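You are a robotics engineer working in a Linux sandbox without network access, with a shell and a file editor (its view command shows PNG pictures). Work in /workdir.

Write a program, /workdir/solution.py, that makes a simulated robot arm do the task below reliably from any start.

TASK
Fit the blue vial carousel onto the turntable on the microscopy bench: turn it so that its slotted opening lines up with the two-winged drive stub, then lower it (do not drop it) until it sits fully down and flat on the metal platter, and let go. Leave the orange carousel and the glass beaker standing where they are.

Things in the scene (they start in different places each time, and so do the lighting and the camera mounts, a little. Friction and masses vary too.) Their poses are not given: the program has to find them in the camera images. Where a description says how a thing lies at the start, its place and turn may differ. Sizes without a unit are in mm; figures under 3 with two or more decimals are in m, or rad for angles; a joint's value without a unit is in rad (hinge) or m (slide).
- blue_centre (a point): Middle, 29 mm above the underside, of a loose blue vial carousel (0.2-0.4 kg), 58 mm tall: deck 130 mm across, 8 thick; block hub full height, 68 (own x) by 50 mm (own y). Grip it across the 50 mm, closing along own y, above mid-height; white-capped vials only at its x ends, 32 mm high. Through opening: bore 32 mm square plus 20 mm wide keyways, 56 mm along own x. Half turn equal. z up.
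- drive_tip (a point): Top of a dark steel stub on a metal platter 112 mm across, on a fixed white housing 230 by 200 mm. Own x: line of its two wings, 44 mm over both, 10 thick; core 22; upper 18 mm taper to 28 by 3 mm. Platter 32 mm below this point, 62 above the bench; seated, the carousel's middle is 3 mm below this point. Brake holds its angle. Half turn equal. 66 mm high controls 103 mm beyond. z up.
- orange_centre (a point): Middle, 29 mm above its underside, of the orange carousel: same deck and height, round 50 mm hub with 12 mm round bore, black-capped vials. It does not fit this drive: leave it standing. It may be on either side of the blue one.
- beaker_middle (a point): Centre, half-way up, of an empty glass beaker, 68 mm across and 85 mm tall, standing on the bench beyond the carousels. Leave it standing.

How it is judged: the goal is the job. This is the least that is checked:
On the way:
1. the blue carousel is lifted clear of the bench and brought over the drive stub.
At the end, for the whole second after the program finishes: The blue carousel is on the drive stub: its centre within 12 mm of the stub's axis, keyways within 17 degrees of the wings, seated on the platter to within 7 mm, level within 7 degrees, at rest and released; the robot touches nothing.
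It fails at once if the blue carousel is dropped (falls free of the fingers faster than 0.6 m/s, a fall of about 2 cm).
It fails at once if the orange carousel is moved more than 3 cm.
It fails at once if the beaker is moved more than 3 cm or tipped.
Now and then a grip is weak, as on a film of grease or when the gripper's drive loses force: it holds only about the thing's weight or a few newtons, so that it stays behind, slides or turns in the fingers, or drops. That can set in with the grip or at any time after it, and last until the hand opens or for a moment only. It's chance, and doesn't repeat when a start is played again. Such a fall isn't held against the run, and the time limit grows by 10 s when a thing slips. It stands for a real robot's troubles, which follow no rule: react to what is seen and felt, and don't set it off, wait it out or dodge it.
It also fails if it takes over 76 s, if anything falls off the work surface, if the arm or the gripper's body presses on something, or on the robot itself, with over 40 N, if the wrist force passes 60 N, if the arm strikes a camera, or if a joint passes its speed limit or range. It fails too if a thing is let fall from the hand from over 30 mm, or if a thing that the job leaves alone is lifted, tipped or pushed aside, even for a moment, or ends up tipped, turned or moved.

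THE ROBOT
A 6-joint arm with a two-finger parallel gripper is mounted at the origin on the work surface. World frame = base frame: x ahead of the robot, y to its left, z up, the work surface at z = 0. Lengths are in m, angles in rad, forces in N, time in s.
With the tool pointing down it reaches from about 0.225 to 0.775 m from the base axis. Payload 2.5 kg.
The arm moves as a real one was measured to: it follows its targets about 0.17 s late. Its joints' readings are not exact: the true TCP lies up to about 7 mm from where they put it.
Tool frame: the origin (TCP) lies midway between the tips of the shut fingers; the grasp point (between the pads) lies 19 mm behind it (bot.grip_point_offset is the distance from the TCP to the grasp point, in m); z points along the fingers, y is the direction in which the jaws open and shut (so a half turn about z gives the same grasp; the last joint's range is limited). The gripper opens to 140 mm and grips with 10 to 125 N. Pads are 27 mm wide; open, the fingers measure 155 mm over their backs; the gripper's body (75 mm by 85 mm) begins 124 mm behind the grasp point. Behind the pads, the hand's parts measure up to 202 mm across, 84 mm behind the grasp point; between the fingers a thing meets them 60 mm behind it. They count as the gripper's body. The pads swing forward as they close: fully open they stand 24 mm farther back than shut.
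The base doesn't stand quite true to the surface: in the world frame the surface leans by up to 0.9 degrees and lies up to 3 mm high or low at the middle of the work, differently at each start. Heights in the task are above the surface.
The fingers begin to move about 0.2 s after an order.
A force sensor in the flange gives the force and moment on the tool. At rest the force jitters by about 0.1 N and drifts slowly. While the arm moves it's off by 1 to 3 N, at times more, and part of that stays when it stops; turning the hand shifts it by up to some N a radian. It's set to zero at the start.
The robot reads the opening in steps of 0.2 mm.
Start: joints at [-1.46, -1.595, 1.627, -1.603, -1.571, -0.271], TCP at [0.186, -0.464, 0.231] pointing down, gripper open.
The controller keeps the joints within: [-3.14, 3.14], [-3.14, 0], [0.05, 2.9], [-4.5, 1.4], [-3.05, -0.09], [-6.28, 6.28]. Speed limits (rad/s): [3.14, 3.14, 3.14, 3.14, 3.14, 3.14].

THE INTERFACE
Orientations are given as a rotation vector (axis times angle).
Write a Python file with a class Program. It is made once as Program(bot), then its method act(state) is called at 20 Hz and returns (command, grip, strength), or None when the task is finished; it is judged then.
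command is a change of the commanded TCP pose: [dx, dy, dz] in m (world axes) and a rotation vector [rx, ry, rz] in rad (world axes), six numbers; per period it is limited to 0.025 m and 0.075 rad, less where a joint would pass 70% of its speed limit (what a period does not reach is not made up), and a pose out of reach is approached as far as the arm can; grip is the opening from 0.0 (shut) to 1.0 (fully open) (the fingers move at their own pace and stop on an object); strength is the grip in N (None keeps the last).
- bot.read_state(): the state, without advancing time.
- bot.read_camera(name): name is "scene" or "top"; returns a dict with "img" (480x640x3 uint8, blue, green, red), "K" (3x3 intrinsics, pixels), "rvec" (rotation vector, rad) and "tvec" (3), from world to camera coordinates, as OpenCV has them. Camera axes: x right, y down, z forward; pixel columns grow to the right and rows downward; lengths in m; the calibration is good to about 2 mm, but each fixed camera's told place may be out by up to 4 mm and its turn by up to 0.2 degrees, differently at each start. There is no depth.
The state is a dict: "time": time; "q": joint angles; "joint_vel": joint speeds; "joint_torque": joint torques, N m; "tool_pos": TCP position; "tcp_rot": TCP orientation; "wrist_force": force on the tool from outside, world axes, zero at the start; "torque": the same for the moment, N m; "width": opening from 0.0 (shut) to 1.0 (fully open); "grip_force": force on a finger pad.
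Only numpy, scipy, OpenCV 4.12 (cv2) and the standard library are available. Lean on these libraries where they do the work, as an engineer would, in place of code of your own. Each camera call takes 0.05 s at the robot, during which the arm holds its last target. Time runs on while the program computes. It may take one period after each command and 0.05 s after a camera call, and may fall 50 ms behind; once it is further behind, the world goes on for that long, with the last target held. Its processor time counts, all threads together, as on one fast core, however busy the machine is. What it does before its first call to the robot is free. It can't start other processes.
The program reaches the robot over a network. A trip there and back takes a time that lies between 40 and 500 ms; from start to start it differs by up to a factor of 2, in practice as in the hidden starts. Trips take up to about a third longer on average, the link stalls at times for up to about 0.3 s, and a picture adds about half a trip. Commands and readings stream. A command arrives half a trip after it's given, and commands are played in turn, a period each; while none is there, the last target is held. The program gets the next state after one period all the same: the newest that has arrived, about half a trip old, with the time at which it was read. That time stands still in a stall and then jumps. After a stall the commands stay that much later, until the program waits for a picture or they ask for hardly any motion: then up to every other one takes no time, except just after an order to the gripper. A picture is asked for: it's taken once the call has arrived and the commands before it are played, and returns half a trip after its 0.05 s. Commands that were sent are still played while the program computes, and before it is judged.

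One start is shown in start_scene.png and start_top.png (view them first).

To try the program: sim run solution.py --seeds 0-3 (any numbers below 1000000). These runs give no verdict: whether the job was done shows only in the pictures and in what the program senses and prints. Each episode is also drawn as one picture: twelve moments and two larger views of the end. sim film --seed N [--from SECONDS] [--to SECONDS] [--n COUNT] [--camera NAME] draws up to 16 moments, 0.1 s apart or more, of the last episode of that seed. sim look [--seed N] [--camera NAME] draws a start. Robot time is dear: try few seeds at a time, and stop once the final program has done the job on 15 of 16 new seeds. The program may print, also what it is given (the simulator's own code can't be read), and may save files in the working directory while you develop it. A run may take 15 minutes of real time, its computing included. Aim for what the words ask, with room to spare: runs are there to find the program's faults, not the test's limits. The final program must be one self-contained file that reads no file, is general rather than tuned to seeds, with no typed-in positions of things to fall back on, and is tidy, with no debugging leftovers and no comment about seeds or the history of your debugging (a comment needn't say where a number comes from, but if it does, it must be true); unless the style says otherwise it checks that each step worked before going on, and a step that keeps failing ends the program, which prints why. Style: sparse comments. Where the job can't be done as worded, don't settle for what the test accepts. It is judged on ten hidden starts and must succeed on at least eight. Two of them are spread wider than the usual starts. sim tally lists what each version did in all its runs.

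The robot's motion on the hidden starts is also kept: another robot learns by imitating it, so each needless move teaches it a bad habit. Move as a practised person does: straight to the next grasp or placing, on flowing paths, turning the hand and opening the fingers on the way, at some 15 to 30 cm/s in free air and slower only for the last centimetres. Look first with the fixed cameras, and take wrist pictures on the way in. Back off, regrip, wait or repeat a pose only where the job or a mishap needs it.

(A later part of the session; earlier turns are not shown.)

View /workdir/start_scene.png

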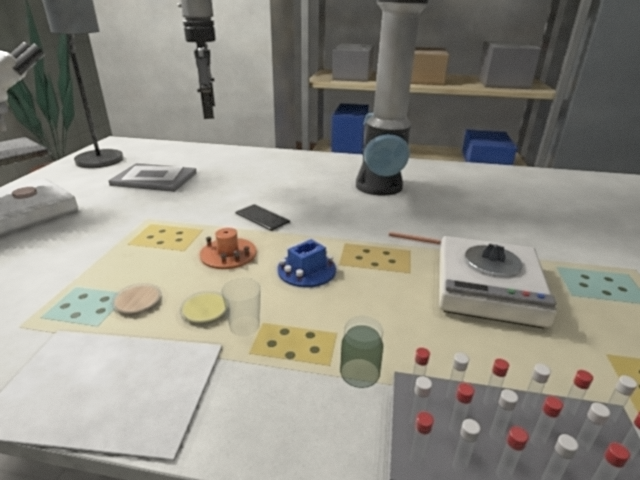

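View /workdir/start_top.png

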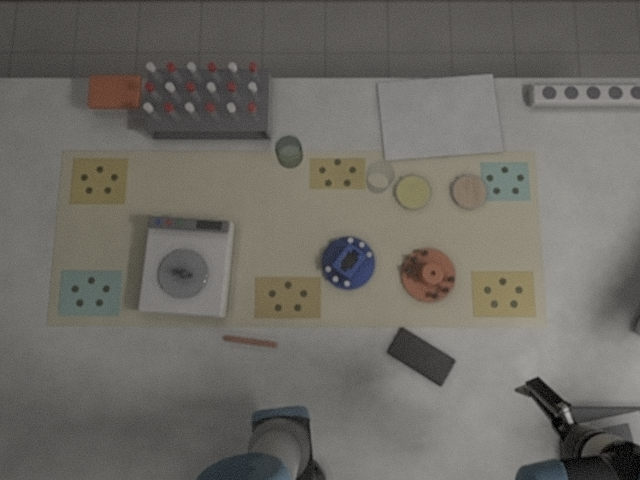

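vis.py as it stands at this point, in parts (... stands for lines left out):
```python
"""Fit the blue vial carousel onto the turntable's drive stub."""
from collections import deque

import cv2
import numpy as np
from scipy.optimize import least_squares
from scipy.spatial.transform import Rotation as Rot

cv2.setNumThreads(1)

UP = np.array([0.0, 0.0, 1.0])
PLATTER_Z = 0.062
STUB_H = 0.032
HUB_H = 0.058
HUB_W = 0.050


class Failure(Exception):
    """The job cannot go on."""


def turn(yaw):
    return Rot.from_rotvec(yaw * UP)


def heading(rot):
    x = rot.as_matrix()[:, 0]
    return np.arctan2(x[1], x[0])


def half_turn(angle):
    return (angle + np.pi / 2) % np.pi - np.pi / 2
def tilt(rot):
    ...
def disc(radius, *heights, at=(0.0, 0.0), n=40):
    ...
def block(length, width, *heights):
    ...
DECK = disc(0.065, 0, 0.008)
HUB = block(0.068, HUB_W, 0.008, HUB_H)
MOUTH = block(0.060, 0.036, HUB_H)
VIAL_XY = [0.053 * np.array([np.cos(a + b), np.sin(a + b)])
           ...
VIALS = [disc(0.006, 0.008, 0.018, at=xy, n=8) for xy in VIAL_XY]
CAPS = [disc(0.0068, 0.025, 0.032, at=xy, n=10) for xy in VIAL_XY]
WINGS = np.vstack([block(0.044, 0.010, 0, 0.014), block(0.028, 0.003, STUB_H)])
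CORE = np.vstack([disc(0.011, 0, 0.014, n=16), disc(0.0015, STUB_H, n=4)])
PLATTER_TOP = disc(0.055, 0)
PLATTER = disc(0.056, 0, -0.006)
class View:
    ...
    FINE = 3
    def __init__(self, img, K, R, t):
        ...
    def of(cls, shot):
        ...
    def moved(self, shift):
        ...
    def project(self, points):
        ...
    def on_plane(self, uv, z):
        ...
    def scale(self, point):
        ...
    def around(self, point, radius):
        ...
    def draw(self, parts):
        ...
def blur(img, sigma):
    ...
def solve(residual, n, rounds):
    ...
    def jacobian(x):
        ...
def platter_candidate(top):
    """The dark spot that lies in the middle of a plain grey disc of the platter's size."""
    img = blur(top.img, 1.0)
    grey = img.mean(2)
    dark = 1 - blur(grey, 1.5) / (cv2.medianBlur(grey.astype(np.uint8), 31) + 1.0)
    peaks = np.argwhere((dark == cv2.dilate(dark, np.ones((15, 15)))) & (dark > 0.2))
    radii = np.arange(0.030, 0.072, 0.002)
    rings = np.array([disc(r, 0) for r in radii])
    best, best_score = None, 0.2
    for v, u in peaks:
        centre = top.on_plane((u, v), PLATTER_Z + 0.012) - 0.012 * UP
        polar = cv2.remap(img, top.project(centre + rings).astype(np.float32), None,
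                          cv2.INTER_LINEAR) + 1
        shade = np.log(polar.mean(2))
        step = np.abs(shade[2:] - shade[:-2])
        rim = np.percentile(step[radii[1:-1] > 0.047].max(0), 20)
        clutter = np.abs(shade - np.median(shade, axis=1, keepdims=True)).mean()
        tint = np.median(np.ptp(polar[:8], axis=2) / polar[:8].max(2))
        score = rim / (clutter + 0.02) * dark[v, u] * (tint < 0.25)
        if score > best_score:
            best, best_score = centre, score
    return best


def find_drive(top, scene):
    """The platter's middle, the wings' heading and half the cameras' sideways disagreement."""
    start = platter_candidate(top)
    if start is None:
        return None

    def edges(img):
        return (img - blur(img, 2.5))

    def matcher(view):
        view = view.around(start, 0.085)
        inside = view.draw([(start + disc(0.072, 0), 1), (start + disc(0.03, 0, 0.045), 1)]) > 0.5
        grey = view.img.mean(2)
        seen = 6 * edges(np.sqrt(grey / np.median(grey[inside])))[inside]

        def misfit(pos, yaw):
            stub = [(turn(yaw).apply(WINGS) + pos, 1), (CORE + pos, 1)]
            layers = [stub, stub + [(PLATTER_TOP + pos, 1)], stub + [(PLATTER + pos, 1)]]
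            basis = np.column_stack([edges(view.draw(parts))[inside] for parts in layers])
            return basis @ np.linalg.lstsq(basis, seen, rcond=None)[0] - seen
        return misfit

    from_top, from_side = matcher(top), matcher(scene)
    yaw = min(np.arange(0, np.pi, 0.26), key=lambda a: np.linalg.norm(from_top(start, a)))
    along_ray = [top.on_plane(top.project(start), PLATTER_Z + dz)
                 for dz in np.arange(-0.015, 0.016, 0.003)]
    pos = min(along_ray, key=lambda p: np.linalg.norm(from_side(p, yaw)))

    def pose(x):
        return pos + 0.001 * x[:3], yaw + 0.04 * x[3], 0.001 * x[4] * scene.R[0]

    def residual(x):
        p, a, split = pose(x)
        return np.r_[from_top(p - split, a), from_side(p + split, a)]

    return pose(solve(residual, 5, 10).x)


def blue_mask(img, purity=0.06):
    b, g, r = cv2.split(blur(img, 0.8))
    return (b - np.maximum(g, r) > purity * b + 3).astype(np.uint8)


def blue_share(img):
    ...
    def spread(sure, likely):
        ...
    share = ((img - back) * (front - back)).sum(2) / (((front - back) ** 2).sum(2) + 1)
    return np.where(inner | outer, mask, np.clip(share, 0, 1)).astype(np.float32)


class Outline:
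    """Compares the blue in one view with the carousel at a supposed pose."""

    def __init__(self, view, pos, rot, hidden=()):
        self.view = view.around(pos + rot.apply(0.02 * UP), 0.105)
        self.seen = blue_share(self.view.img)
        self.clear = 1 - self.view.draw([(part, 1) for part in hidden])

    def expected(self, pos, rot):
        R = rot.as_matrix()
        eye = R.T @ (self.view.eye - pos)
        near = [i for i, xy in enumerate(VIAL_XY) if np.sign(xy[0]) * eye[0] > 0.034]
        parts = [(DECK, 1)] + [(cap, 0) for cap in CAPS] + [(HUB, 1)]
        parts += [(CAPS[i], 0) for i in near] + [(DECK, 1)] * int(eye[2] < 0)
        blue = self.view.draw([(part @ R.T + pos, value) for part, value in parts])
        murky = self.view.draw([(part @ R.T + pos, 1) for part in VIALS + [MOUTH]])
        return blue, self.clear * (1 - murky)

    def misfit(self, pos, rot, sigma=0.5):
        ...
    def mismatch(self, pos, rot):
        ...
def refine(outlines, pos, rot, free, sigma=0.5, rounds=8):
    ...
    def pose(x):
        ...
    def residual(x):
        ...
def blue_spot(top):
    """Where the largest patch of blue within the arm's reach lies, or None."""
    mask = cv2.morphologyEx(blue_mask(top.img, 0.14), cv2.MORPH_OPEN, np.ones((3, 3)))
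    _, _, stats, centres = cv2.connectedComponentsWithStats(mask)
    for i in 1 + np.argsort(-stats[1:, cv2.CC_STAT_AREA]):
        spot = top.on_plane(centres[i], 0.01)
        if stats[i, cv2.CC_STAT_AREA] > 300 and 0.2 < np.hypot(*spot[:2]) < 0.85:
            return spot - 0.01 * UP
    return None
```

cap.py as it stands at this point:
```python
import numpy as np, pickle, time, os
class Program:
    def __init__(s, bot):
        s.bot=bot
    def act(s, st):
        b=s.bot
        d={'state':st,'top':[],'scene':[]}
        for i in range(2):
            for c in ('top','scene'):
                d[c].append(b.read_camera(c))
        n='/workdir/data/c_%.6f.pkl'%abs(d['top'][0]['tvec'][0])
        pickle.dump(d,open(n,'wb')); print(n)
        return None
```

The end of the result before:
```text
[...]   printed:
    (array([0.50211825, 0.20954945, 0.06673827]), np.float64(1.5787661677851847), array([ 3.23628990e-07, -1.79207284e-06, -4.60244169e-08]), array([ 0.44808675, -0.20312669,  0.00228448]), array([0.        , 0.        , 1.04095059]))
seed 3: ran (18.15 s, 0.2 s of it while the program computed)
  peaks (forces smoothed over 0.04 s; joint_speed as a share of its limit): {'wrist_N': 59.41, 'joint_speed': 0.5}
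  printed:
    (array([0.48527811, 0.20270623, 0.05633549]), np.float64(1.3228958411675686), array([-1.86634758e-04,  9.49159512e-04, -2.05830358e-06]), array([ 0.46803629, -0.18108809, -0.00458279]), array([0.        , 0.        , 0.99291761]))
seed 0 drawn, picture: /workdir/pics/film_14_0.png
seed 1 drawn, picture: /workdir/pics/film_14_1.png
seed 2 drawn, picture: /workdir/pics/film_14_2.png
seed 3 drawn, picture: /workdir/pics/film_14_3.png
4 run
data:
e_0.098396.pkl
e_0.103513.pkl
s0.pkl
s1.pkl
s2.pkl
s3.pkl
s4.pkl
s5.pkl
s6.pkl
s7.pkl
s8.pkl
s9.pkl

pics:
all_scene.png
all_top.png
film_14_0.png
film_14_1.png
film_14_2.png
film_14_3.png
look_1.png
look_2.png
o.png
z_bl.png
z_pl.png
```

```bash
cd /workdir; cat > t2.py <<'E'
import pickle,glob
from vis import *
np.set_printoptions(precision=1,suppress=True,linewidth=170)
rows=[]
for f in sorted(glob.glob('data/e_*')):
    log,pics,(p,y,sp,q,r)=pickle.load(open(f,'rb'))
    for i,(st,c,g) in enumerate(log):
        if i%6==0 or (abs(st['wrist_force'][2])>5 and i%2==0) or (g==0 and st['time']<6.5 and i%2==0):print('%.2f'%st['time'],c*1e3,'%.2f'%g,(st['tool_pos']-c)*1e3,st['wrist_force'],st['torque']*100,'w %.1f gf %.1f'%(st['width']*140,st['grip_force']))
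    row=[]
    for k,at in(('top1',q),('scene1',q),('top2',p+.05*UP),('scene2',p+.05*UP),('scene3',p),('scene4',p)):
        row.append(cv2.resize(View.of(pics[k][0]).around(at+.04*UP,.12).img*1.3,(330,330),interpolation=2))
    rows.append(np.hstack(row))
cv2.imwrite('pics/o.png',np.clip(np.vstack(rows),0,255).astype('u1'))
E
python3 t2.py
```

View /workdir/pics/o.png

View /workdir/pics/film_14_1.png

```text
0.00 [ 186.5 -463.8  231.1] 0.68 [-0.2 -0.2  0.1] [0. 0. 0.] [-0.  -0.1  0. ] w 140.0 gf 0.0
1.31 [ 206.3 -445.8  226. ] 0.68 [-20.  -18.2   5.2] [0.  0.1 0.3] [-1.3  1.  -0.6] w 140.0 gf 0.0
1.67 [ 262.5 -394.5  211.5] 0.68 [-71.  -64.8  18.3] [-0.5 -0.6 -0.3] [-7.   8.6  0.9] w 109.3 gf 0.0
1.95 [ 323.5 -339.   195.8] 0.68 [-97.  -89.   25.1] [ 0.4 -0.2 -0.2] [-4.1  5.7  0.8] w 95.1 gf 0.0
2.22 [ 384.5 -283.4  180. ] 0.68 [-105.6  -97.3   27.5] [-0.8 -0.8  0.1] [-1.2  1.5  0. ] w 95.1 gf 0.0
2.57 [ 445.5 -227.8  164.3] 0.68 [-96.5 -88.9  25.1] [2.9 0.6 0. ] [ 18.2 -30.1  -0.9] w 95.1 gf 0.0
2.84 [ 502.1 -176.2  134.4] 0.68 [-106.1  -97.6   42.9] [ 1.8 -1.3 -0. ] [-4.6 -6.2 -0.9] w 95.1 gf 0.0
3.17 [ 514.6 -164.8   63.7] 0.68 [-53.1 -49.5  96.4] [ 2.4 -1.5 -0.4] [ -4.  -13.4  -0.6] w 95.1 gf 0.0
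3.44 [ 514.6 -164.8   34.2] 0.68 [-8.6 -9.1 85.7] [ 4.1 -1.2  1.2] [  5.3 -26.    0. ] w 95.1 gf 0.0
3.75 [ 514.6 -164.8   26.4] 0.00 [-0.2 -0.3 30.4] [ 3.6 -1.9 -1.2] [ -5.6 -14.2   0.5] w 95.1 gf 0.0
3.84 [ 514.6 -164.8   26.4] 0.00 [-0.1 -0.1 20.2] [ 3.5 -2.1 -0.2] [ -5.9 -12.9   0.8] w 95.1 gf 0.0
3.89 [ 514.6 -164.8   26.4] 0.00 [-0.  -0.  15.7] [ 3.7 -1.9 -0.6] [ -4.9 -14.1  -0. ] w 95.1 gf 0.0
4.06 [ 514.6 -164.8   26.4] 0.00 [-0.1  0.   4.8] [ 3.5 -1.9  0. ] [ -4.7 -13.9   0.2] w 95.1 gf 0.0
4.11 [ 514.6 -164.8   26.4] 0.00 [-0.   0.   2.9] [ 3.6 -2.  -0.2] [ -6.7 -14.    0.6] w 95.1 gf 0.0
4.25 [ 514.6 -164.8   26.4] 0.00 [-0.   0.   0.6] [ 3.7 -2.   0.1] [ -6.7 -13.8   0.2] w 95.1 gf 0.0
4.29 [ 514.6 -164.8   26.4] 0.00 [-0.   0.   0.3] [ 3.5 -2.  -0.3] [ -7.5 -15.4  -0.6] w 94.1 gf 0.0
4.45 [ 514.6 -164.8   26.4] 0.00 [ 0.1 -0.   0.1] [14.2 -5.8  4.3] [-109.  -252.6    1.8] w 56.1 gf 1.8
4.57 [ 514.6 -164.8   26.4] 0.00 [ 0.2 -0.2  0.3] [ 4.1 -2.2  4. ] [ 0.4 -3.6  0.8] w 49.2 gf 26.6
4.62 [ 514.6 -164.8   26.4] 0.00 [ 0.2 -0.1  0.3] [ 3.8 -2.4  3.9] [-0.5 -2.2  0.9] w 49.2 gf 26.6
4.77 [ 514.6 -164.8   26.4] 0.00 [ 0.3 -0.1  0.3] [ 3.8 -2.2  4. ] [ 0.6 -0.3 -0.5] w 49.2 gf 26.6
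4.86 [ 514.6 -164.8   26.4] 0.00 [ 0.2 -0.2  0.3] [ 3.8 -2.1  4. ] [ 0.8 -0.4 -0.2] w 49.2 gf 26.6
4.93 [ 514.6 -164.8   26.4] 0.00 [ 0.2 -0.1  0.3] [ 4.  -2.   4.1] [ 0.8 -0.6  0.6] w 49.2 gf 26.6
6.02 [ 514.6 -164.8   27.6] 0.00 [ 0.2 -0.1 -0.9] [ 3.8 -1.9  4.2] [ 0.  -0.8  0.7] w 49.2 gf 26.6
6.10 [ 514.6 -164.8   32.3] 0.00 [ 0.2 -0.1 -5.5] [ 3.9 -1.9  4.4] [ 0.6 -0.3  0.3] w 49.2 gf 26.6
6.22 [ 514.6 -164.8   42.1] 0.00 [  0.2  -0.1 -15.4] [ 3.8 -2.1  4.2] [-0.  -1.3  0.2] w 49.2 gf 26.6
6.31 [ 514.6 -164.8   58.4] 0.00 [  0.2  -0.2 -31.6] [ 4.1 -2.3  3. ] [ -6.4 -12.    0.4] w 49.2 gf 26.6
6.40 [ 514.6 -164.8   81.4] 0.00 [ -0.   -0.  -54.5] [ 3.5 -2.4 -3. ] [-11.7 -21.3   0. ] w 49.2 gf 25.8
6.51 [ 514.6 -163.7  108.4] 0.00 [ -0.4  -0.9 -79.8] [ 2.8 -2.3 -4. ] [ -6.8 -14.4   0.1] w 49.2 gf 25.8
6.77 [ 517.3 -105.6  157.5] 0.00 [  -3.   -59.1 -108.7] [ 3.3 -2.4 -5.1] [ -6.8 -12.3  -0.1] w 49.2 gf 25.8
7.11 [521.  -21.6 157.6] 0.00 [  -5.4 -133.1  -32.5] [ 3.  -3.2 -2.1] [-37.1 -12.9  -0.1] w 49.2 gf 25.8
7.41 [524.8  62.3 157.6] 0.00 [  -6.1 -148.    -1.6] [ 2.4 -1.3 -2.7] [ -5.8 -13.5  -0.7] w 49.2 gf 25.8
7.72 [528.6 146.  157.6] 0.00 [  -6.1 -146.    -0.2] [ 2.5 -0.7 -3.5] [ -4.  -11.5  -0.4] w 49.2 gf 25.8
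7.98 [531.2 202.4 148.7] 0.00 [  -5.3 -128.     8.7] [ 1.1 -1.2 -3.4] [-1.2 -9.5  0.6] w 49.2 gf 25.8
8.30 [531.3 205.8 142.6] 0.00 [ -1.6 -45.6  13.8] [ 2.3 -0.1 -3.2] [15.4 -8.9 -0.4] w 49.2 gf 25.8
8.61 [531.3 205.8 142.6] 0.00 [-0.4 -3.2  2.9] [ 1.5 -0.5 -3.9] [ 11.8 -10.1  -1.8] w 49.2 gf 25.8
9.87 [531.3 205.8 141.4] 0.00 [-0.2 -0.   1. ] [ 1.5 -0.8 -3.4] [-0.5 -9.7 -0.5] w 49.2 gf 25.8
10.17 [531.3 205.8 133.9] 0.00 [-0.2 -0.   8.4] [ 1.2 -0.7 -3. ] [-0.1 -9.  -1.2] w 49.2 gf 25.8
10.47 [531.3 205.8 126.4] 0.00 [-0.2 -0.  11. ] [ 1.9 -0.6 -3. ] [  0.2 -10.2   1.1] w 49.2 gf 25.8
10.76 [531.3 205.8 118.9] 0.00 [-0.2 -0.  12.4] [ 1.2 -0.9 -2.7] [ 2.1 -9.1 -0.9] w 49.2 gf 25.8
11.07 [531.3 205.8 111.4] 0.00 [-0.2 -0.  12.2] [ 1.3 -0.4 -3.5] [ 0.8 -8.4  0.5] w 49.2 gf 25.8
11.36 [531.3 205.8 103.9] 0.00 [-0.2 -0.  12.6] [ 1.2 -0.5 -3.2] [ 0.8 -9.2 -0.5] w 49.2 gf 25.8
11.66 [531.3 205.8  96.4] 0.00 [-0.2 -0.  12.8] [ 1.7 -0.7 -2.6] [  1.2 -10.9   0. ] w 49.2 gf 25.8
11.97 [531.3 205.8  94. ] 0.00 [-0.2 -0.   7.3] [ 1.9 -1.  -3.3] [ 0.4 -9.2 -0.3] w 49.2 gf 25.8
12.26 [531.3 205.8  91.6] 0.00 [-0.2 -0.   4.1] [ 1.7 -0.1 -3.1] [  1.6 -10.2   0.5] w 49.2 gf 25.8
12.57 [531.3 205.8  89.2] 0.00 [-0.2 -0.   3.8] [ 1.8 -0.3 -2.8] [  0.8 -10.1  -0.1] w 49.2 gf 25.8
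12.75 [531.3 205.8  88. ] 0.00 [0.2 0.  4.2] [-0.9 -1.4  8. ] [ 0.  27.5  1.9] w 49.2 gf 26.6
12.88 [531.3 205.8  88. ] 0.00 [0.7 0.1 4. ] [-2.7 -1.6 17.6] [-5.5 89.4  3.3] w 49.2 gf 27.6
12.97 [531.3 205.8  88. ] 0.00 [1.  0.2 3.8] [-4.6 -2.2 27.2] [-18.9 196.4   1.2] w 49.2 gf 28.5
13.07 [531.3 205.8  88. ] 0.00 [1.2 0.2 3.7] [-6.3 -2.5 36.4] [-36.2 300.3   1.7] w 49.2 gf 29.5
13.15 [531.3 205.8  88. ] 0.00 [1.5 0.3 3.6] [-7.9 -3.  42.2] [-43.9 359.3   1.2] w 49.2 gf 30.2
13.23 [531.3 205.8  88. ] 0.00 [1.5 0.3 3.5] [-10.   -3.1  45.8] [-57.7 417.9  -3. ] w 49.2 gf 30.6
13.38 [531.3 205.8  88. ] 0.00 [1.6 0.3 3.5] [-9.7 -3.2 45.9] [-53.3 400.9  -4.2] w 49.2 gf 30.7
13.47 [531.3 205.8  88. ] 0.00 [1.6 0.3 3.5] [-9.9 -3.  45.9] [-54.8 405.5  -3.3] w 49.2 gf 30.7
14.08 [531.3 205.8  88. ] 0.64 [1.6 0.3 3.5] [-10.1  -3.3  46.3] [-55.3 407.   -3.2] w 49.2 gf 30.7
14.19 [531.3 205.8  88. ] 0.64 [1.6 0.3 3.5] [-10.1  -3.4  46.3] [-54.5 408.5  -2.5] w 49.2 gf 30.7
14.29 [531.3 205.8  88. ] 0.64 [1.6 0.3 3.5] [-10.   -2.9  46.1] [-55.1 408.   -3.2] w 49.2 gf 30.7
14.36 [531.3 205.8  88. ] 0.64 [1.7 0.3 3.5] [-10.2  -3.3  46.1] [-55.3 406.9  -4.6] w 49.2 gf 30.7
14.50 [531.3 205.8  88. ] 0.64 [1.6 0.3 3.5] [-10.2  -3.   46.2] [-55.  407.8  -3.9] w 49.2 gf 30.7
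14.60 [531.3 205.8  88. ] 0.64 [0.2 0.  0.8] [ 1.6 -0.2 -0.5] [-1.5 -5.2 -0.3] w 67.5 gf 0.0
14.89 [531.3 205.8  88. ] 0.64 [ 0. -0.  0.] [ 1.6 -0.4  0.3] [ 0.6 -8.4 -0.2] w 89.9 gf 0.0
15.18 [531.3 205.8  94.5] 0.64 [ 0.   0.  -6.6] [ 1.8 -0.4  0.1] [-0.6 -8.2 -0.8] w 89.9 gf 0.0
15.50 [531.3 205.8 144.8] 0.64 [ -0.1  -0.  -56. ] [ 1.8 -0.8 -0.6] [ 0.2 -8.2  0.1] w 89.9 gf 0.0
15.77 [531.3 205.8 167.9] 0.64 [ -0.1  -0.  -58.3] [ 1.7 -0.7 -1. ] [ 0.1 -7.1 -0.7] w 89.9 gf 0.0
16.07 [531.3 205.8 168. ] 0.64 [  0.3   0.  -12.4] [ 1.9 -0.6  0.6] [ 0.4 -8.2  0. ] w 89.9 gf 0.0
0.00 [ 186.5 -463.8  231.1] 0.68 [-0.2 -0.2  0.1] [0. 0. 0.] [-0.7  0.1  0.5] w 140.0 gf 0.0
1.22 [ 205.2 -445.   224.9] 0.68 [-18.9 -19.    6.3] [-0.2 -0.   0. ] [0.9 0.1 0.5] w 140.0 gf 0.0
1.57 [ 258.4 -391.6  207.2] 0.68 [-69.5 -69.8  23.1] [-0.8 -1.  -0.2] [-7.8  7.  -0.4] w 121.9 gf 0.0
1.88 [ 316.1 -333.6  188. ] 0.68 [-97.3 -98.2  32.5] [-0.3 -1.1 -0.8] [-6.7  6.3  0.3] w 95.1 gf 0.0
2.17 [ 373.8 -275.7  168.8] 0.68 [ -99.9 -101.3   33.5] [-0.5  0.1 -1. ] [ 0.1 -0.1  0.4] w 95.1 gf 0.0
2.47 [ 431.4 -217.8  149. ] 0.68 [-101.5 -103.    34.6] [-0.3 -0.7  0.1] [-1.3 -1.7  0.8] w 95.1 gf 0.0
2.76 [ 467.2 -181.9   88.8] 0.68 [-81.3 -82.7  76.2] [ 0.3 -0.7  0.3] [-0.6 -1.  -0.1] w 95.1 gf 0.0
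3.05 [ 468.  -181.1   36.6] 0.68 [-27.6 -29.  104.1] [ 0.3 -1.2  0.7] [ 6.  -8.9  0.8] w 95.1 gf 0.0
3.32 [ 468.  -181.1   18.4] 0.68 [-2.4 -3.4 71.1] [ 1.4 -1.3  0.1] [ 4.8 -7.5  0.1] w 95.1 gf 0.0
3.56 [ 468.  -181.1   17.4] 0.00 [-0.1 -0.2 27.9] [-0.1 -0.8 -0.4] [ 0.1 -2.6  0.7] w 95.1 gf 0.0
3.64 [ 468.  -181.1   17.4] 0.00 [-0.1 -0.1 19.2] [ 0.5 -1.4 -0.2] [-0.3 -3.3  0.6] w 95.1 gf 0.0
3.76 [ 468.  -181.1   17.4] 0.00 [-0.  -0.   9.9] [ 0.3 -1.  -0.2] [ 0.5 -2.4  1. ] w 95.1 gf 0.0
3.88 [ 468.  -181.1   17.4] 0.00 [-0.  -0.   3.8] [ 0.2 -1.3 -0.6] [-1.  -2.7  0.4] w 95.1 gf 0.0
3.96 [ 468.  -181.1   17.4] 0.00 [-0.1  0.   1.5] [ 0.5 -1.1 -0.3] [-0.1 -2.3  0.8] w 95.1 gf 0.0
4.07 [ 468.  -181.1   17.4] 0.00 [-0.1  0.   0.4] [ 0.5 -1.2 -0.2] [-0.3 -1.6  1. ] w 95.1 gf 0.0
4.16 [ 468.  -181.1   17.4] 0.00 [-0.   0.   0.1] [ 0.2 -1.4 -0.2] [-0.7 -2.5  0.9] w 74.7 gf 0.0
4.26 [ 468.  -181.1   17.4] 0.00 [ 0.3 -0.3  0.3] [-11.1   5.8  23.8] [234.9 377.2  -3. ] w 50.1 gf 14.8
4.34 [ 468.  -181.1   17.4] 0.00 [ 0.4 -0.3  0.4] [-0.7 -0.6  5.1] [-11.  -13.1   0. ] w 49.6 gf 25.6
4.44 [ 468.  -181.1   17.4] 0.00 [ 0.4 -0.3  0.4] [-0.6 -0.7  5. ] [ -9.8 -12.7   0.6] w 49.6 gf 25.6
4.53 [ 468.  -181.1   17.4] 0.00 [ 0.4 -0.3  0.4] [-0.7 -1.   5.6] [-10.9 -12.3   0.5] w 49.6 gf 25.6
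4.67 [ 468.  -181.1   17.4] 0.00 [ 0.4 -0.3  0.5] [-1.1 -0.7  5.4] [-10.6 -12.8   1.1] w 49.6 gf 25.6
4.78 [ 468.  -181.1   17.7] 0.00 [ 0.4 -0.3  0.1] [-0.8 -0.7  4.9] [-10.1 -13.6   0.1] w 49.6 gf 25.6
5.85 [ 468.  -181.1   20.3] 0.00 [ 0.4 -0.3 -2.5] [-0.6 -0.4  4.8] [-10.5 -13.6   0.8] w 49.6 gf 25.6
5.92 [ 468.  -181.1   27.4] 0.00 [ 0.4 -0.3 -9.5] [-0.8 -0.7  5.1] [-10.  -12.1  -0.2] w 49.6 gf 25.6
6.04 [ 468.  -181.1   40.2] 0.00 [  0.4  -0.3 -22.3] [-0.8 -0.8  5.2] [ -9.9 -13.1  -0.6] w 49.6 gf 25.6
6.12 [ 468.  -181.1   59.8] 0.00 [  0.4  -0.3 -41.9] [ 0.2 -1.4  3. ] [-28.3 -40.8   0.2] w 49.6 gf 25.1
6.22 [ 468.  -181.    85.2] 0.00 [  0.   -0.2 -67.1] [ 0.  -1.4 -3.3] [ -6.  -13.2   0.2] w 49.4 gf 25.0
6.33 [ 468.3 -175.7  112.4] 0.00 [ -0.6  -5.2 -91.9] [ 0.2 -1.  -4.7] [-2.6 -4.2 -0. ] w 49.4 gf 25.1
6.42 [ 469.  -158.8  134.2] 0.00 [  -1.4  -22.1 -107.2] [ 0.5 -1.4 -5.3] [-2.3 -4.7  1.2] w 49.4 gf 25.1
6.53 [ 470.2 -132.9  144.1] 0.00 [  -2.5  -48.  -105.2] [-0.4 -1.1 -5.5] [-1.3 -4.9  0.9] w 49.4 gf 25.1
6.73 [472.7 -77.  145.3] 0.00 [  -4.5 -103.1  -62.9] [ 0.8 -1.6 -4.5] [-19.   -4.1  -0.6] w 49.4 gf 25.1
7.01 [476.5   6.9 145.3] 0.00 [  -5.9 -148.2   -8.2] [ 1.2 -1.8 -3. ] [-8.6 -5.4  0.8] w 49.4 gf 25.1
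7.32 [480.3  90.9 145.3] 0.00 [  -6.2 -150.6   -0.5] [-0.  -1.4 -3.8] [-2.2 -4.5 -0.3] w 49.4 gf 25.1
7.65 [483.9 171.3 143.9] 0.00 [  -6.2 -146.8    1.1] [ 0.1 -2.  -3.7] [-9.5 -5.5  0.8] w 49.4 gf 25.1
7.92 [485.3 202.6 131.4] 0.00 [  -4.2 -104.2   13.7] [-0.2 -1.2 -3.2] [-0.8 -5.7 -0.3] w 49.4 gf 25.1
8.25 [485.3 202.7 130.3] 0.00 [ -0.8 -23.7  11.2] [ 0.1  0.8 -3.8] [24.1 -7.1 -0. ] w 49.4 gf 25.1
9.53 [485.3 202.7 130.3] 0.00 [-0.3 -0.  -0.3] [ 0.3 -1.  -4.1] [ 0.6 -6.4 -0.3] w 49.4 gf 25.1
9.83 [485.3 202.7 125.3] 0.00 [-0.2 -0.   4.7] [ 0.3 -0.8 -3.9] [ 1.9 -5.7  0.5] w 49.4 gf 25.1
10.07 [485.3 202.7 117.8] 0.00 [-0.2 -0.  12.2] [ 0.5 -0.5 -3.8] [ 1.8 -5.6  0.3] w 49.4 gf 25.1
10.38 [485.3 202.7 110.3] 0.00 [-0.2 -0.  14.1] [ 0.  -0.7 -3.9] [ 1.6 -5.9  0.4] w 49.4 gf 25.1
10.75 [485.3 202.7 102.8] 0.00 [-0.3 -0.  12.7] [ 0.6 -0.8 -4.2] [ 1.1 -5.6  1.3] w 49.4 gf 25.1
11.06 [485.3 202.7  95.3] 0.00 [-0.2 -0.  13.1] [-0.  -0.6 -3.3] [ 0.6 -5.4 -0.1] w 49.4 gf 25.1
11.34 [485.3 202.7  87.8] 0.00 [-0.3 -0.  13.7] [ 0.4 -0.8 -3.8] [ 1.8 -6.   1.5] w 49.4 gf 25.1
11.64 [485.3 202.7  82.9] 0.00 [-0.3 -0.  11.2] [ 0.3 -0.8 -3.8] [ 1.1 -6.   0.8] w 49.4 gf 25.1
11.95 [485.3 202.7  80.5] 0.00 [-0.2 -0.   6. ] [ 0.9 -0.6 -4.2] [ 1.9 -7.2  0.8] w 49.4 gf 25.1
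12.23 [485.3 202.7  78.1] 0.00 [-0.2 -0.   4.4] [-1.3 -1.3  1.5] [-6.  18.   0.3] w 49.4 gf 26.3
12.32 [485.3 202.7  77.7] 0.00 [0.1 0.  4.5] [-2.3 -0.8  6.6] [-10.9  37.3  -2.3] w 49.4 gf 27.6
12.44 [485.3 202.7  77.7] 0.00 [0.6 0.1 4.2] [-4.7 -1.1 16.3] [-22.3  81.1  -3.4] w 49.4 gf 29.7
12.55 [485.3 202.7  77.7] 0.00 [1.  0.2 4. ] [-7.9 -2.  27.8] [-46.7 194.7  -1.4] w 49.4 gf 30.5
12.63 [485.3 202.7  77.7] 0.00 [1.3 0.2 3.9] [-10.   -2.3  36.6] [-62.7 292.8   0.8] w 49.4 gf 30.8
12.72 [485.3 202.7  77.7] 0.00 [1.5 0.3 3.8] [-12.5  -3.   45.7] [-77.8 393.2   1.3] w 49.4 gf 31.1
12.82 [485.3 202.7  77.7] 0.00 [1.7 0.3 3.7] [-15.4  -3.5  53. ] [-99.  489.1  -1.6] w 49.4 gf 31.6
12.92 [485.3 202.7  77.7] 0.00 [1.8 0.3 3.7] [-16.5  -3.8  55.6] [-111.5  533.8   -2.5] w 49.4 gf 31.7
13.04 [485.3 202.7  77.7] 0.00 [1.8 0.3 3.7] [-17.2  -4.   56.4] [-114.7  550.8   -3.1] w 49.6 gf 31.7
13.58 [485.3 202.7  77.7] 0.64 [1.8 0.3 3.7] [-17.5  -4.1  56.4] [-115.1  553.6   -2.4] w 49.6 gf 31.7
13.78 [485.3 202.7  77.7] 0.64 [1.8 0.3 3.7] [-17.4  -4.3  56.5] [-115.1  554.8   -2.1] w 49.6 gf 31.7
13.86 [485.3 202.7  77.7] 0.64 [1.8 0.3 3.7] [-17.2  -4.3  56.5] [-115.2  553.5   -3.4] w 49.6 gf 31.7
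13.97 [485.3 202.7  77.7] 0.64 [1.8 0.3 3.7] [-17.2  -4.2  56.4] [-114.2  553.7   -2.2] w 49.6 gf 31.7
14.07 [485.3 202.7  77.7] 0.64 [1.8 0.3 3.7] [-17.4  -4.1  56.3] [-115.   553.6   -3.1] w 49.6 gf 31.7
14.27 [485.3 202.7  77.7] 0.64 [-0.  -0.   0.1] [ 0.  -0.5 -0. ] [ 1.1 -3.5  1.5] w 88.1 gf 0.0
14.53 [485.3 202.7  77.7] 0.64 [-0.  0. -0.] [ 0.8 -0.6 -0.5] [ 0.3 -2.   1.8] w 89.9 gf 0.0
14.84 [485.3 202.7  96.5] 0.64 [ -0.   -0.  -18.8] [-0.  -0.8 -0.6] [ 0.1 -3.2 -0.5] w 89.9 gf 0.0
15.13 [485.3 202.7 148.6] 0.64 [ -0.1  -0.  -69.7] [ 0.3 -0.5 -0.7] [ 1.3 -2.4  0.3] w 89.9 gf 0.0
15.47 [485.3 202.7 157.7] 0.64 [ -0.2  -0.1 -67.4] [ 0.2 -0.4 -1.8] [ 3.4 -3.  -0.3] w 89.9 gf 0.0
```

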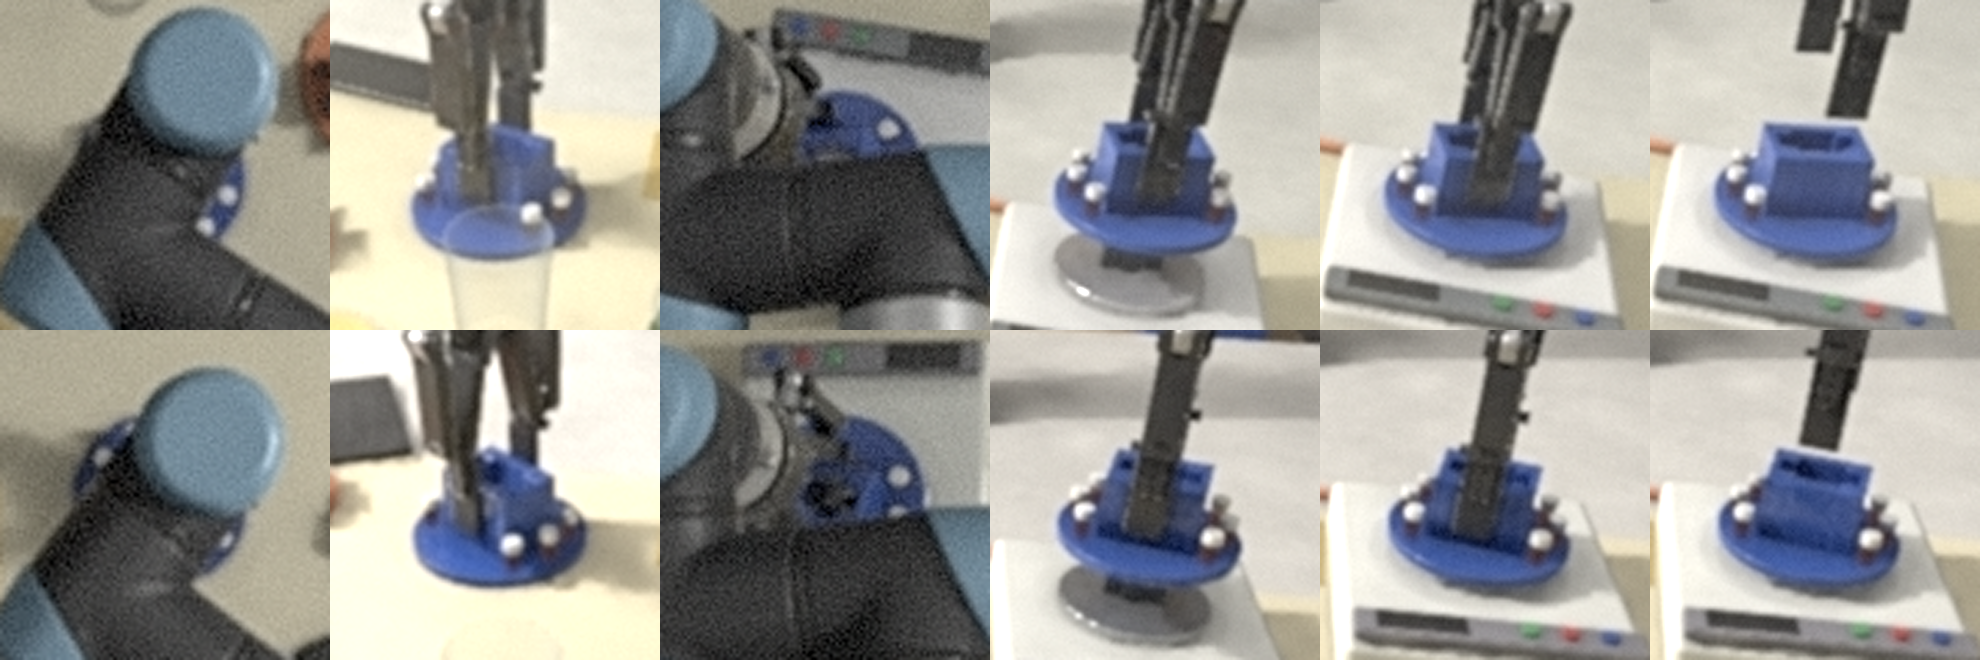

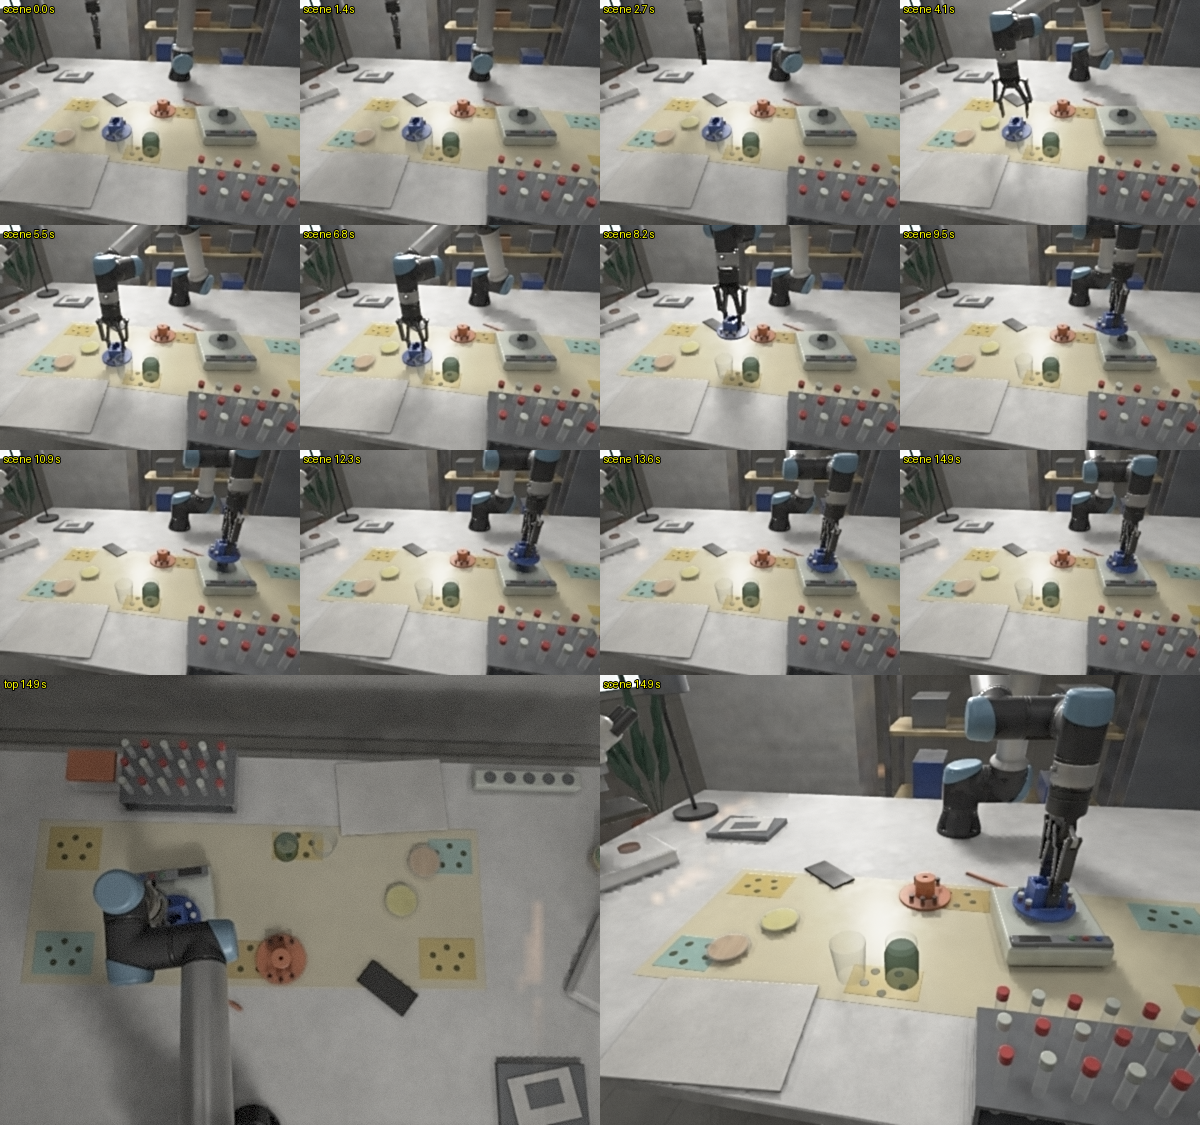

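```bash
cd /workdir; python3 - <<'E'
s=open('vis.py').read()
s=s.replace("from collections import deque\n\n","")
s=s.replace("""HUB_W = 0.050
""","""HUB_W = 0.050

PERIOD = 0.05
FULL_OPENING = 0.140
OPENING = 0.092
FIRM, LIGHT = 30.0, 12.0
GRIP_Z = 0.024  # TCP above the carousel's underside
HOVER = STUB_H + 0.020
SPEED, NEAR_SPEED, ACCEL, TURN_RATE = 0.28, 0.07, 0.7, 1.1
DOWN = Rot.from_rotvec([np.pi, 0, 0])
GOOD_FIT = 0.13
""",1)
s=s.replace("""    return (b - np.maximum(g, r) > purity * b + 3).astype(np.uint8)
""","""    teal = blur(g - r - 0.65 * (b - g), 1.5) > 4  # the arm's joint covers
    return ((b - np.maximum(g, r) > purity * b + 3) & ~teal).astype(np.uint8)
""")
s=s.replace("""        polar = cv2.remap""","""        if not in_reach(centre):
            continue
        polar = cv2.remap""").replace("0.2 < np.hypot(*spot[:2]) < 0.85","in_reach(spot)")
s=s.replace("""# Shapes:""","""def in_reach(point):
    return 0.22 < np.hypot(*point[:2]) < 0.82


# Shapes:""").replace("return (img - blur(img, 2.5))","return img - blur(img, 2.5)")
s=s.replace("""    if start is None:
        return None
""","""    if start is None:
        raise NotSeen("the turntable was not found")
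""").replace('''    """The job cannot go on."""
''','''    """The job cannot go on."""


class NotSeen(Failure):
    """The pictures do not show what was looked for."""
''')
a=s.index("    def __init__(self, view, pos, rot, hidden");b=s.index("    def expected(")
s=s[:a]+'''    def __init__(self, view, pos, bare=None):
        """With bare, the same view without the arm, what the arm covers is left out."""
        self.view = view.around(pos + 0.02 * UP, 0.105)
        self.seen = blue_share(self.view.img)
        self.clear = np.ones_like(self.seen)
        if bare is not None:
            light = np.percentile(bare.around(pos + 0.02 * UP, 0.105).img[..., 2], 60)
            arm = (blur(self.view.img[..., 2], 0.8) < 0.58 * light) & (self.seen < 0.2)
            arm = cv2.morphologyEx(arm.astype(np.uint8), cv2.MORPH_OPEN, np.ones((3, 3)))
            arm = cv2.morphologyEx(arm, cv2.MORPH_CLOSE, np.ones((7, 7)))
            self.clear -= cv2.dilate(arm, np.ones((3, 3)))

'''+s[b:]
s=s.replace("""            return spot - 0.01 * UP
    return None
""","""            return spot - 0.01 * UP
    raise NotSeen("the blue carousel was not found")


def worst(outlines, pose):
    return max(o.mismatch(*pose) for o in outlines)


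def find_standing(top, scene):
    \"\"\"Pose of the carousel standing on the bench.\"\"\"
    spot = blue_spot(top)
    outlines = [Outline(top, spot), Outline(scene, spot)]
    rot = min(map(turn, np.arange(0, np.pi, 0.13)), key=lambda r: outlines[0].mismatch(spot, r))
    pose = refine(outlines, spot, rot, (0, 1, 2, 5))
    return pose if worst(outlines, pose) < GOOD_FIT else find_fallen(top, scene)


def find_fallen(top, scene):
    \"\"\"Pose of the carousel at any height and slant.\"\"\"
    pixel = top.project(blue_spot(top))
    blue = blur(blue_mask(scene.img, 0.12).astype(np.float32), 12)
    spot = max((top.on_plane(pixel, z) for z in np.arange(0.015, 0.15, 0.004)),
               key=lambda p: cv2.getRectSubPix(blue, (1, 1), tuple(scene.project(p))).item())
    outlines = [Outline(view, spot - 0.02 * UP) for view in (top, scene)]

    def cost(pose):
        return sum(o.mismatch(*pose) for o in outlines)

    slants = [Rot.from_rotvec(axis) for axis in [np.zeros(3), *disc(0.4, 0, n=6)]]
    rots = [slant * turn(yaw) for slant in slants for yaw in np.arange(12) * np.pi / 12]
    starts = sorted(((spot - r.apply(0.018 * UP), r) for r in rots), key=cost)[:5]
    rough = min((refine(outlines, *pose, range(6), sigma=1.5) for pose in starts), key=cost)
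    pos, rot = refine(outlines, *rough, range(6))
    if tilt(rot) < 0.08:
        pos, rot = refine(outlines, pos, turn(heading(rot)), (0, 1, 2, 5))
    if cost((pos, rot)) > 3 * GOOD_FIT:
        raise NotSeen("the blue carousel is hidden or overturned")
    return pos, rot
""").replace("within the arm's reach lies, or None.","within the arm's reach lies.").replace("blue_mask(top.img, 0.14)","blue_mask(top.img, 0.12)")
s+=open('mot.py').read()
s+='''

class Program:
    """The steps are generators that yield one command for each period."""

    def __init__(self, bot):
        self.bot = bot
        self.state = self.pos = self.rot = None
        self.seat = self.wings = None
        self.opening, self.strength = FULL_OPENING, FIRM
        self.shift = {"top": np.zeros(3), "scene": np.zeros(3)}
        self.bare = {}
        self.steps = self.job()

    def act(self, state):
        self.state = state
        try:
            return next(self.steps, None)
        except Failure as why:
            print("Giving up:", why)
            return None

    def job(self):
        self.pos = np.array(self.state["tool_pos"])
        self.rot = Rot.from_rotvec(self.state["tcp_rot"])
        pose = self.keep_looking(self.survey)
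        for _ in range(4):
            if not (yield from self.grasp(*pose)):
                print("The grip did not take.")
            elif not (yield from self.carry()):
                print("The carousel slipped from the fingers.")
            else:
                yield from self.fit()
                pose = self.seat, turn(self.wings)
            yield from self.release()
            pose = yield from self.relocate(*pose)
            if self.seated(*pose):
                print("The carousel is seated.")
                return
        raise Failure("the carousel is not seated after four tries")

    # Looking

    def look(self, camera):
        return View.of(self.bot.read_camera(camera)).moved(self.shift[camera])

    def keep_looking(self, find):
        for tries_left in (2, 1, 0):
            try:
                return find(self.look("top"), self.look("scene"))
            except NotSeen:
                if not tries_left:
                    raise

    def survey(self, top, scene):
        self.seat, self.wings, split = find_drive(top, scene)
        self.bare = {"top": top.moved(split), "scene": scene.moved(-split)}
        pose = find_standing(**self.bare)
        self.shift = {"top": split, "scene": -split}
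        return pose

    def outline(self, camera, pos):
        return Outline(self.look(camera), pos, self.bare[camera])

    def seated(self, pos, rot):
        off = pos - self.seat
        return (np.hypot(*off[:2]) < 0.010 and abs(off[2]) < 0.005 and tilt(rot) < 0.08
                and abs(half_turn(heading(rot) - self.wings)) < 0.27)

    def in_hand(self, doubt):
        """Pose of the held carousel; the second camera is asked only when in doubt."""
        rot = self.rot * DOWN
        pos = self.pos - rot.apply(GRIP_Z * UP)
        side = self.outline("scene", pos)
        pose = refine([side], pos, rot, (0, 1, 4), sigma=1.0)
        across = rot.inv().apply(pose[0] - pos)[1]
        if doubt or abs(across) > 0.005 or tilt(pose[1]) > 0.04:
            above = self.outline("top", pos)
            if above.seen.sum() > 150:
                pose = refine([side, above], pos, rot, (0, 1, 2, 4), sigma=2.0)
                pose = refine([side, above], *pose, (0, 1, 2, 4), rounds=4)
            elif abs(across) > 0.012:
                pose = refine([side], pos, rot, (0, 2, 4), sigma=1.0)
        return pose if side.mismatch(*pose) < 2 * GOOD_FIT else (pos, rot)

    def relocate(self, pos, rot):
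        """Find the loose carousel, drawing the arm out of view if it is not where expected."""
        side = self.outline("scene", pos)
        pose = refine([side], pos, rot, (0, 1, 5))
        if side.mismatch(*pose) < GOOD_FIT and np.linalg.norm(pose[0] - pos) < 0.010:
            return pose
        aside = np.r_[0.30 * self.pos[:2] / np.hypot(*self.pos[:2]), 0.22]
        yield from self.move([np.r_[self.pos[:2], max(self.pos[2], 0.18)], aside],
                             turn(heading(self.rot)) * DOWN)
        return self.keep_looking(find_fallen)

    # Moving

    def command(self, pos, rot):
        change = np.r_[pos - self.pos, (rot * self.rot.inv()).as_rotvec()]
        self.pos, self.rot = pos, rot
        return change, self.opening / FULL_OPENING, self.strength

    def move(self, points, rot, speed=SPEED, slow_start=0.0, slow_end=0.0, go_on=lambda: True):
        """Follow a rounded path; brake and return False as soon as go_on fails."""
        start = self.rot
        swing = (rot * start.inv()).as_rotvec()
        for pos, share in plan([self.pos, *points], np.linalg.norm(swing),
                               speed, slow_start, slow_end):
            if not go_on():
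                step = pos - self.pos
                for part in (0.75, 0.5, 0.25):
                    yield self.command(self.pos + part * step, self.rot)
                return False
            yield self.command(pos, Rot.from_rotvec(share * swing) * start)
        return True

    def wait_for(self, done, seconds):
        for _ in range(round(seconds / PERIOD)):
            if done():
                return True
            yield self.command(self.pos, self.rot)
        return False

    def width(self):
        return self.state["width"] * FULL_OPENING

    def holding(self):
        return abs(self.width() - HUB_W) < 0.006

    def hand_for(self, rot):
        """The nearer of the two hand orientations that suit a carousel turned by rot."""
        return min((rot * turn(yaw) * DOWN for yaw in (0, np.pi)),
                   key=lambda hand: (hand * self.rot.inv()).magnitude())

    # Steps of the job

    def grasp(self, pos, rot):
        if tilt(rot) > 0.8:
            raise Failure("the carousel lies on its side")
        axis = rot.apply(UP)
        goal = pos + GRIP_Z * axis
        near = np.linalg.norm(np.cross(self.pos - goal, axis)) < 0.03
        rise = np.clip((self.pos - goal) @ axis, 0.05 if near else 0.10, 0.12)
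        self.opening, self.strength = OPENING, FIRM
        yield from self.move([goal + rise * axis, goal], self.hand_for(rot), slow_end=0.02)
        self.opening = 0.0
        return (yield from self.wait_for(
            lambda: self.holding() and self.state["grip_force"] > 0.6 * FIRM, 2.0))

    def carry(self):
        hover = self.seat + (HOVER + GRIP_Z) * UP
        height = max(hover[2] + 0.015, self.pos[2] + 0.05)
        return (yield from self.move(
            [np.r_[self.pos[:2], height], np.r_[hover[:2], height], hover],
            self.hand_for(turn(self.wings)), slow_start=0.006, go_on=self.holding))

    def fit(self):
        """Line the carousel up with the stub and lower it, until it is down or out of the hand."""
        for attempt in range(4):
            yield from self.wait_for(lambda: False, 0.15)  # the arm lags its target
            pos, rot = self.in_hand(doubt=attempt > 0)
            self.state = self.bot.read_state()
            if not self.holding() or self.seated(pos, rot):
                return
            if tilt(rot) > 0.05 or pos[2] < self.seat[2] + STUB_H + 0.003:
                level = turn(heading(rot) + half_turn(self.wings - heading(rot))) * rot.inv()
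                goal = self.seat + level.apply(self.pos - pos)
                hover = goal + HOVER * UP
                yield from self.move([np.r_[self.pos[:2], hover[2]], hover], level * self.rot)
            else:
                goal = self.seat + self.pos - pos
            if (yield from self.lower(goal)):
                return
            print("The carousel stopped short of the platter.")
            self.strength = FIRM
        raise Failure("the carousel keeps catching on the stub")

    def lower(self, goal):
        """Sink until the carousel is borne; False if that happens well above the goal.

        Contact is stiff and felt late, so the target may lead the measured height only a
        little, and the grip is light enough to give way.
        """
        self.strength = LIGHT
        forces = [self.state["wrist_force"]]
        velocity = np.zeros(3)
        for _ in range(round(9.0 / PERIOD)):
            height = self.state["tool_pos"][2] - goal[2]
            push = self.state["wrist_force"] - np.median(forces, axis=0)
            forces.append(self.state["wrist_force"])
            if not self.holding() or height < -0.007:
                return True
            if push[2] > 5.0:
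                yield self.command(np.r_[self.pos[:2], goal[2] + height - 0.0005], self.rot)
                return height < 0.008
            if height < STUB_H and np.hypot(*push[:2]) > 4.0:
                goal = goal + 0.0003 * np.r_[push[:2], 0] / np.hypot(*push[:2])
            floor = max(height - 0.022, min(0.005, height - 0.0025))
            wanted = np.clip((goal + floor * UP - self.pos) / (1.5 * PERIOD), -0.05, 0.05)
            velocity = np.clip(wanted, -np.abs(velocity) - 0.015, np.abs(velocity) + 0.015)
            yield self.command(self.pos + velocity * PERIOD, self.rot)
        return False

    def release(self):
        """Open the fingers and, unless they had shut on nothing, draw them off the hub."""
        empty = self.width() < HUB_W - 0.006
        self.opening = OPENING
        if not (yield from self.wait_for(lambda: self.width() > HUB_W + 0.012, 3.0)):
            raise Failure("the gripper does not open")
        if not empty:
            yield from self.move([self.pos - self.rot.apply(0.07 * UP)], self.rot)
'''
open('solution.py','w').write(s)
E
cat > dev_tail.py <<'E'


import pickle
_P=Program
class Program(_P):
    def __init__(s,bot):
        super().__init__(bot); s.log=[];s.pics=[];s.ev=[]
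    def look(s,c):
        v=super().look(c); s.pics.append((c,v.img.astype('u1'),v.K,v.R,v.t,s.pos,s.rot.as_rotvec())); return v
    def P(s,*a): print('%.2f'%s.state['time'],*[np.round(x,1) if not isinstance(x,(str,bool)) else x for x in a])
    def survey(s,*a):
        p=super().survey(*a); s.P('survey',s.seat*1e3,np.degrees(s.wings),p[0]*1e3,np.degrees(heading(p[1])),[100*Outline(v,p[0]).mismatch(*p) for v in s.bare.values()]); return p
    def in_hand(s,doubt):
        n=len(s.pics);p=super().in_hand(doubt); s.P('inhand',(p[0]-s.pos+GRIP_Z*UP)*1e3,'tilt',np.degrees(tilt(p[1])),'pics',len(s.pics)-n); return p
    def lower(s,g):
        r=yield from super().lower(g); s.P('lower',bool(r),(s.state['tool_pos']-g)*1e3,s.state['wrist_force'],s.width()*1e3); return r
    def relocate(s,pos,rot):
        p=yield from super().relocate(pos,rot); s.P('reloc',(p[0]-pos)*1e3,np.degrees([half_turn(heading(p[1])-heading(rot)),tilt(p[1])])); return p
    def act(s,st):
        r=super().act(st); s.log.append((st,s.pos,s.opening))
        if r is None:
            n='/workdir/data/d_%.6f.pkl'%abs(s.pics[0][4][0]);print(n)
            pickle.dump((s.log,s.pics,s.seat,s.wings,s.shift),open(n,'wb'))
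        return r
E
cat solution.py dev_tail.py > dev.py; sim run dev.py --seeds 0-3
```

```text
seed 0: ran (13.17 s, 0.09 s of it while the program computed)
  peaks (forces smoothed over 0.04 s; joint_speed as a share of its limit): {'wrist_N': 21.8, 'joint_speed': 0.39}
  printed:
    0.00 survey [531.3 205.8  68.6] 94.5 [ 514.6 -164.8    4.4] 71.6 [1.9 6.1]
    6.83 inhand [-2.8 -2.   0. ] tilt 0.6 pics 1
    9.92 lower True [0.3 0.  1.6] [-1.  -1.7  9.1] 49.1
    11.27 reloc [0.3 1.4 0. ] [-1.  0.]
    The carousel is seated.
    /workdir/data/d_0.098396.pkl
seed 1: ran (15.78 s, 0.28 s of it while the program computed)
  peaks (forces smoothed over 0.04 s; joint_speed as a share of its limit): {'wrist_N': 40.91, 'joint_speed': 0.47}
  printed:
    0.00 survey [522.3 210.5  55.1] 102.0 [ 628.8 -236.3   -6.3] 6.0 [2.6 5.8]
    7.97 inhand [ 0.5 -5.3 -0. ] tilt 0.7 pics 1
    10.47 lower False [0.3 0.2 8.9] [-1.5  2.3  8.5] 49.2
    The carousel stopped short of the platter.
    10.64 inhand [-3.2 -3.1 -7.8] tilt 0.0 pics 2
    13.56 reloc [-5.4  2.7  0. ] [-0.4  0. ]
    The carousel is seated.
    /workdir/data/d_0.112620.pkl
seed 2: ran (13.09 s, 0.1 s of it while the program computed)
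  peaks (forces smoothed over 0.04 s; joint_speed as a share of its limit): {'wrist_N': 14.29, 'joint_speed': 0.51}
  printed:
    0.00 survey [502.1 209.5  66.7] 90.5 [ 448.1 -203.1    2.3] 59.6 [1.9 2.9]
    6.80 inhand [ 0.9 -4.8  0. ] tilt 0.4 pics 1
    9.62 lower True [ 0.  -0.   3.2] [-2.1 -1.1  3.7] 49.1
    11.08 reloc [-2.7  2.1  0. ] [-2.2  0. ]
    The carousel is seated.
    /workdir/data/d_0.064877.pkl
seed 3: ran (12.94 s, 0.13 s of it while the program computed)
  peaks (forces smoothed over 0.04 s; joint_speed as a share of its limit): {'wrist_N': 17.44, 'joint_speed': 0.5}
  printed:
    0.00 survey [485.3 202.7  56.3] 75.8 [ 468.  -181.1   -4.6] 56.9 [1.9 2.7]
    6.69 inhand [ 2.2 -2.6  0. ] tilt 0.1 pics 1
    9.46 lower True [ 0.2 -0.1  3.9] [-2.8 -1.4  7.4] 49.2
    10.99 reloc [-5.6  2.2  0. ] [-1.2  0. ]
    The carousel is seated.
    /workdir/data/d_0.103513.pkl
seed 0 drawn, picture: /workdir/pics/film_18_0.png
seed 1 drawn, picture: /workdir/pics/film_18_1.png
seed 2 drawn, picture: /workdir/pics/film_18_2.png
seed 3 drawn, picture: /workdir/pics/film_18_3.png
4 run
```

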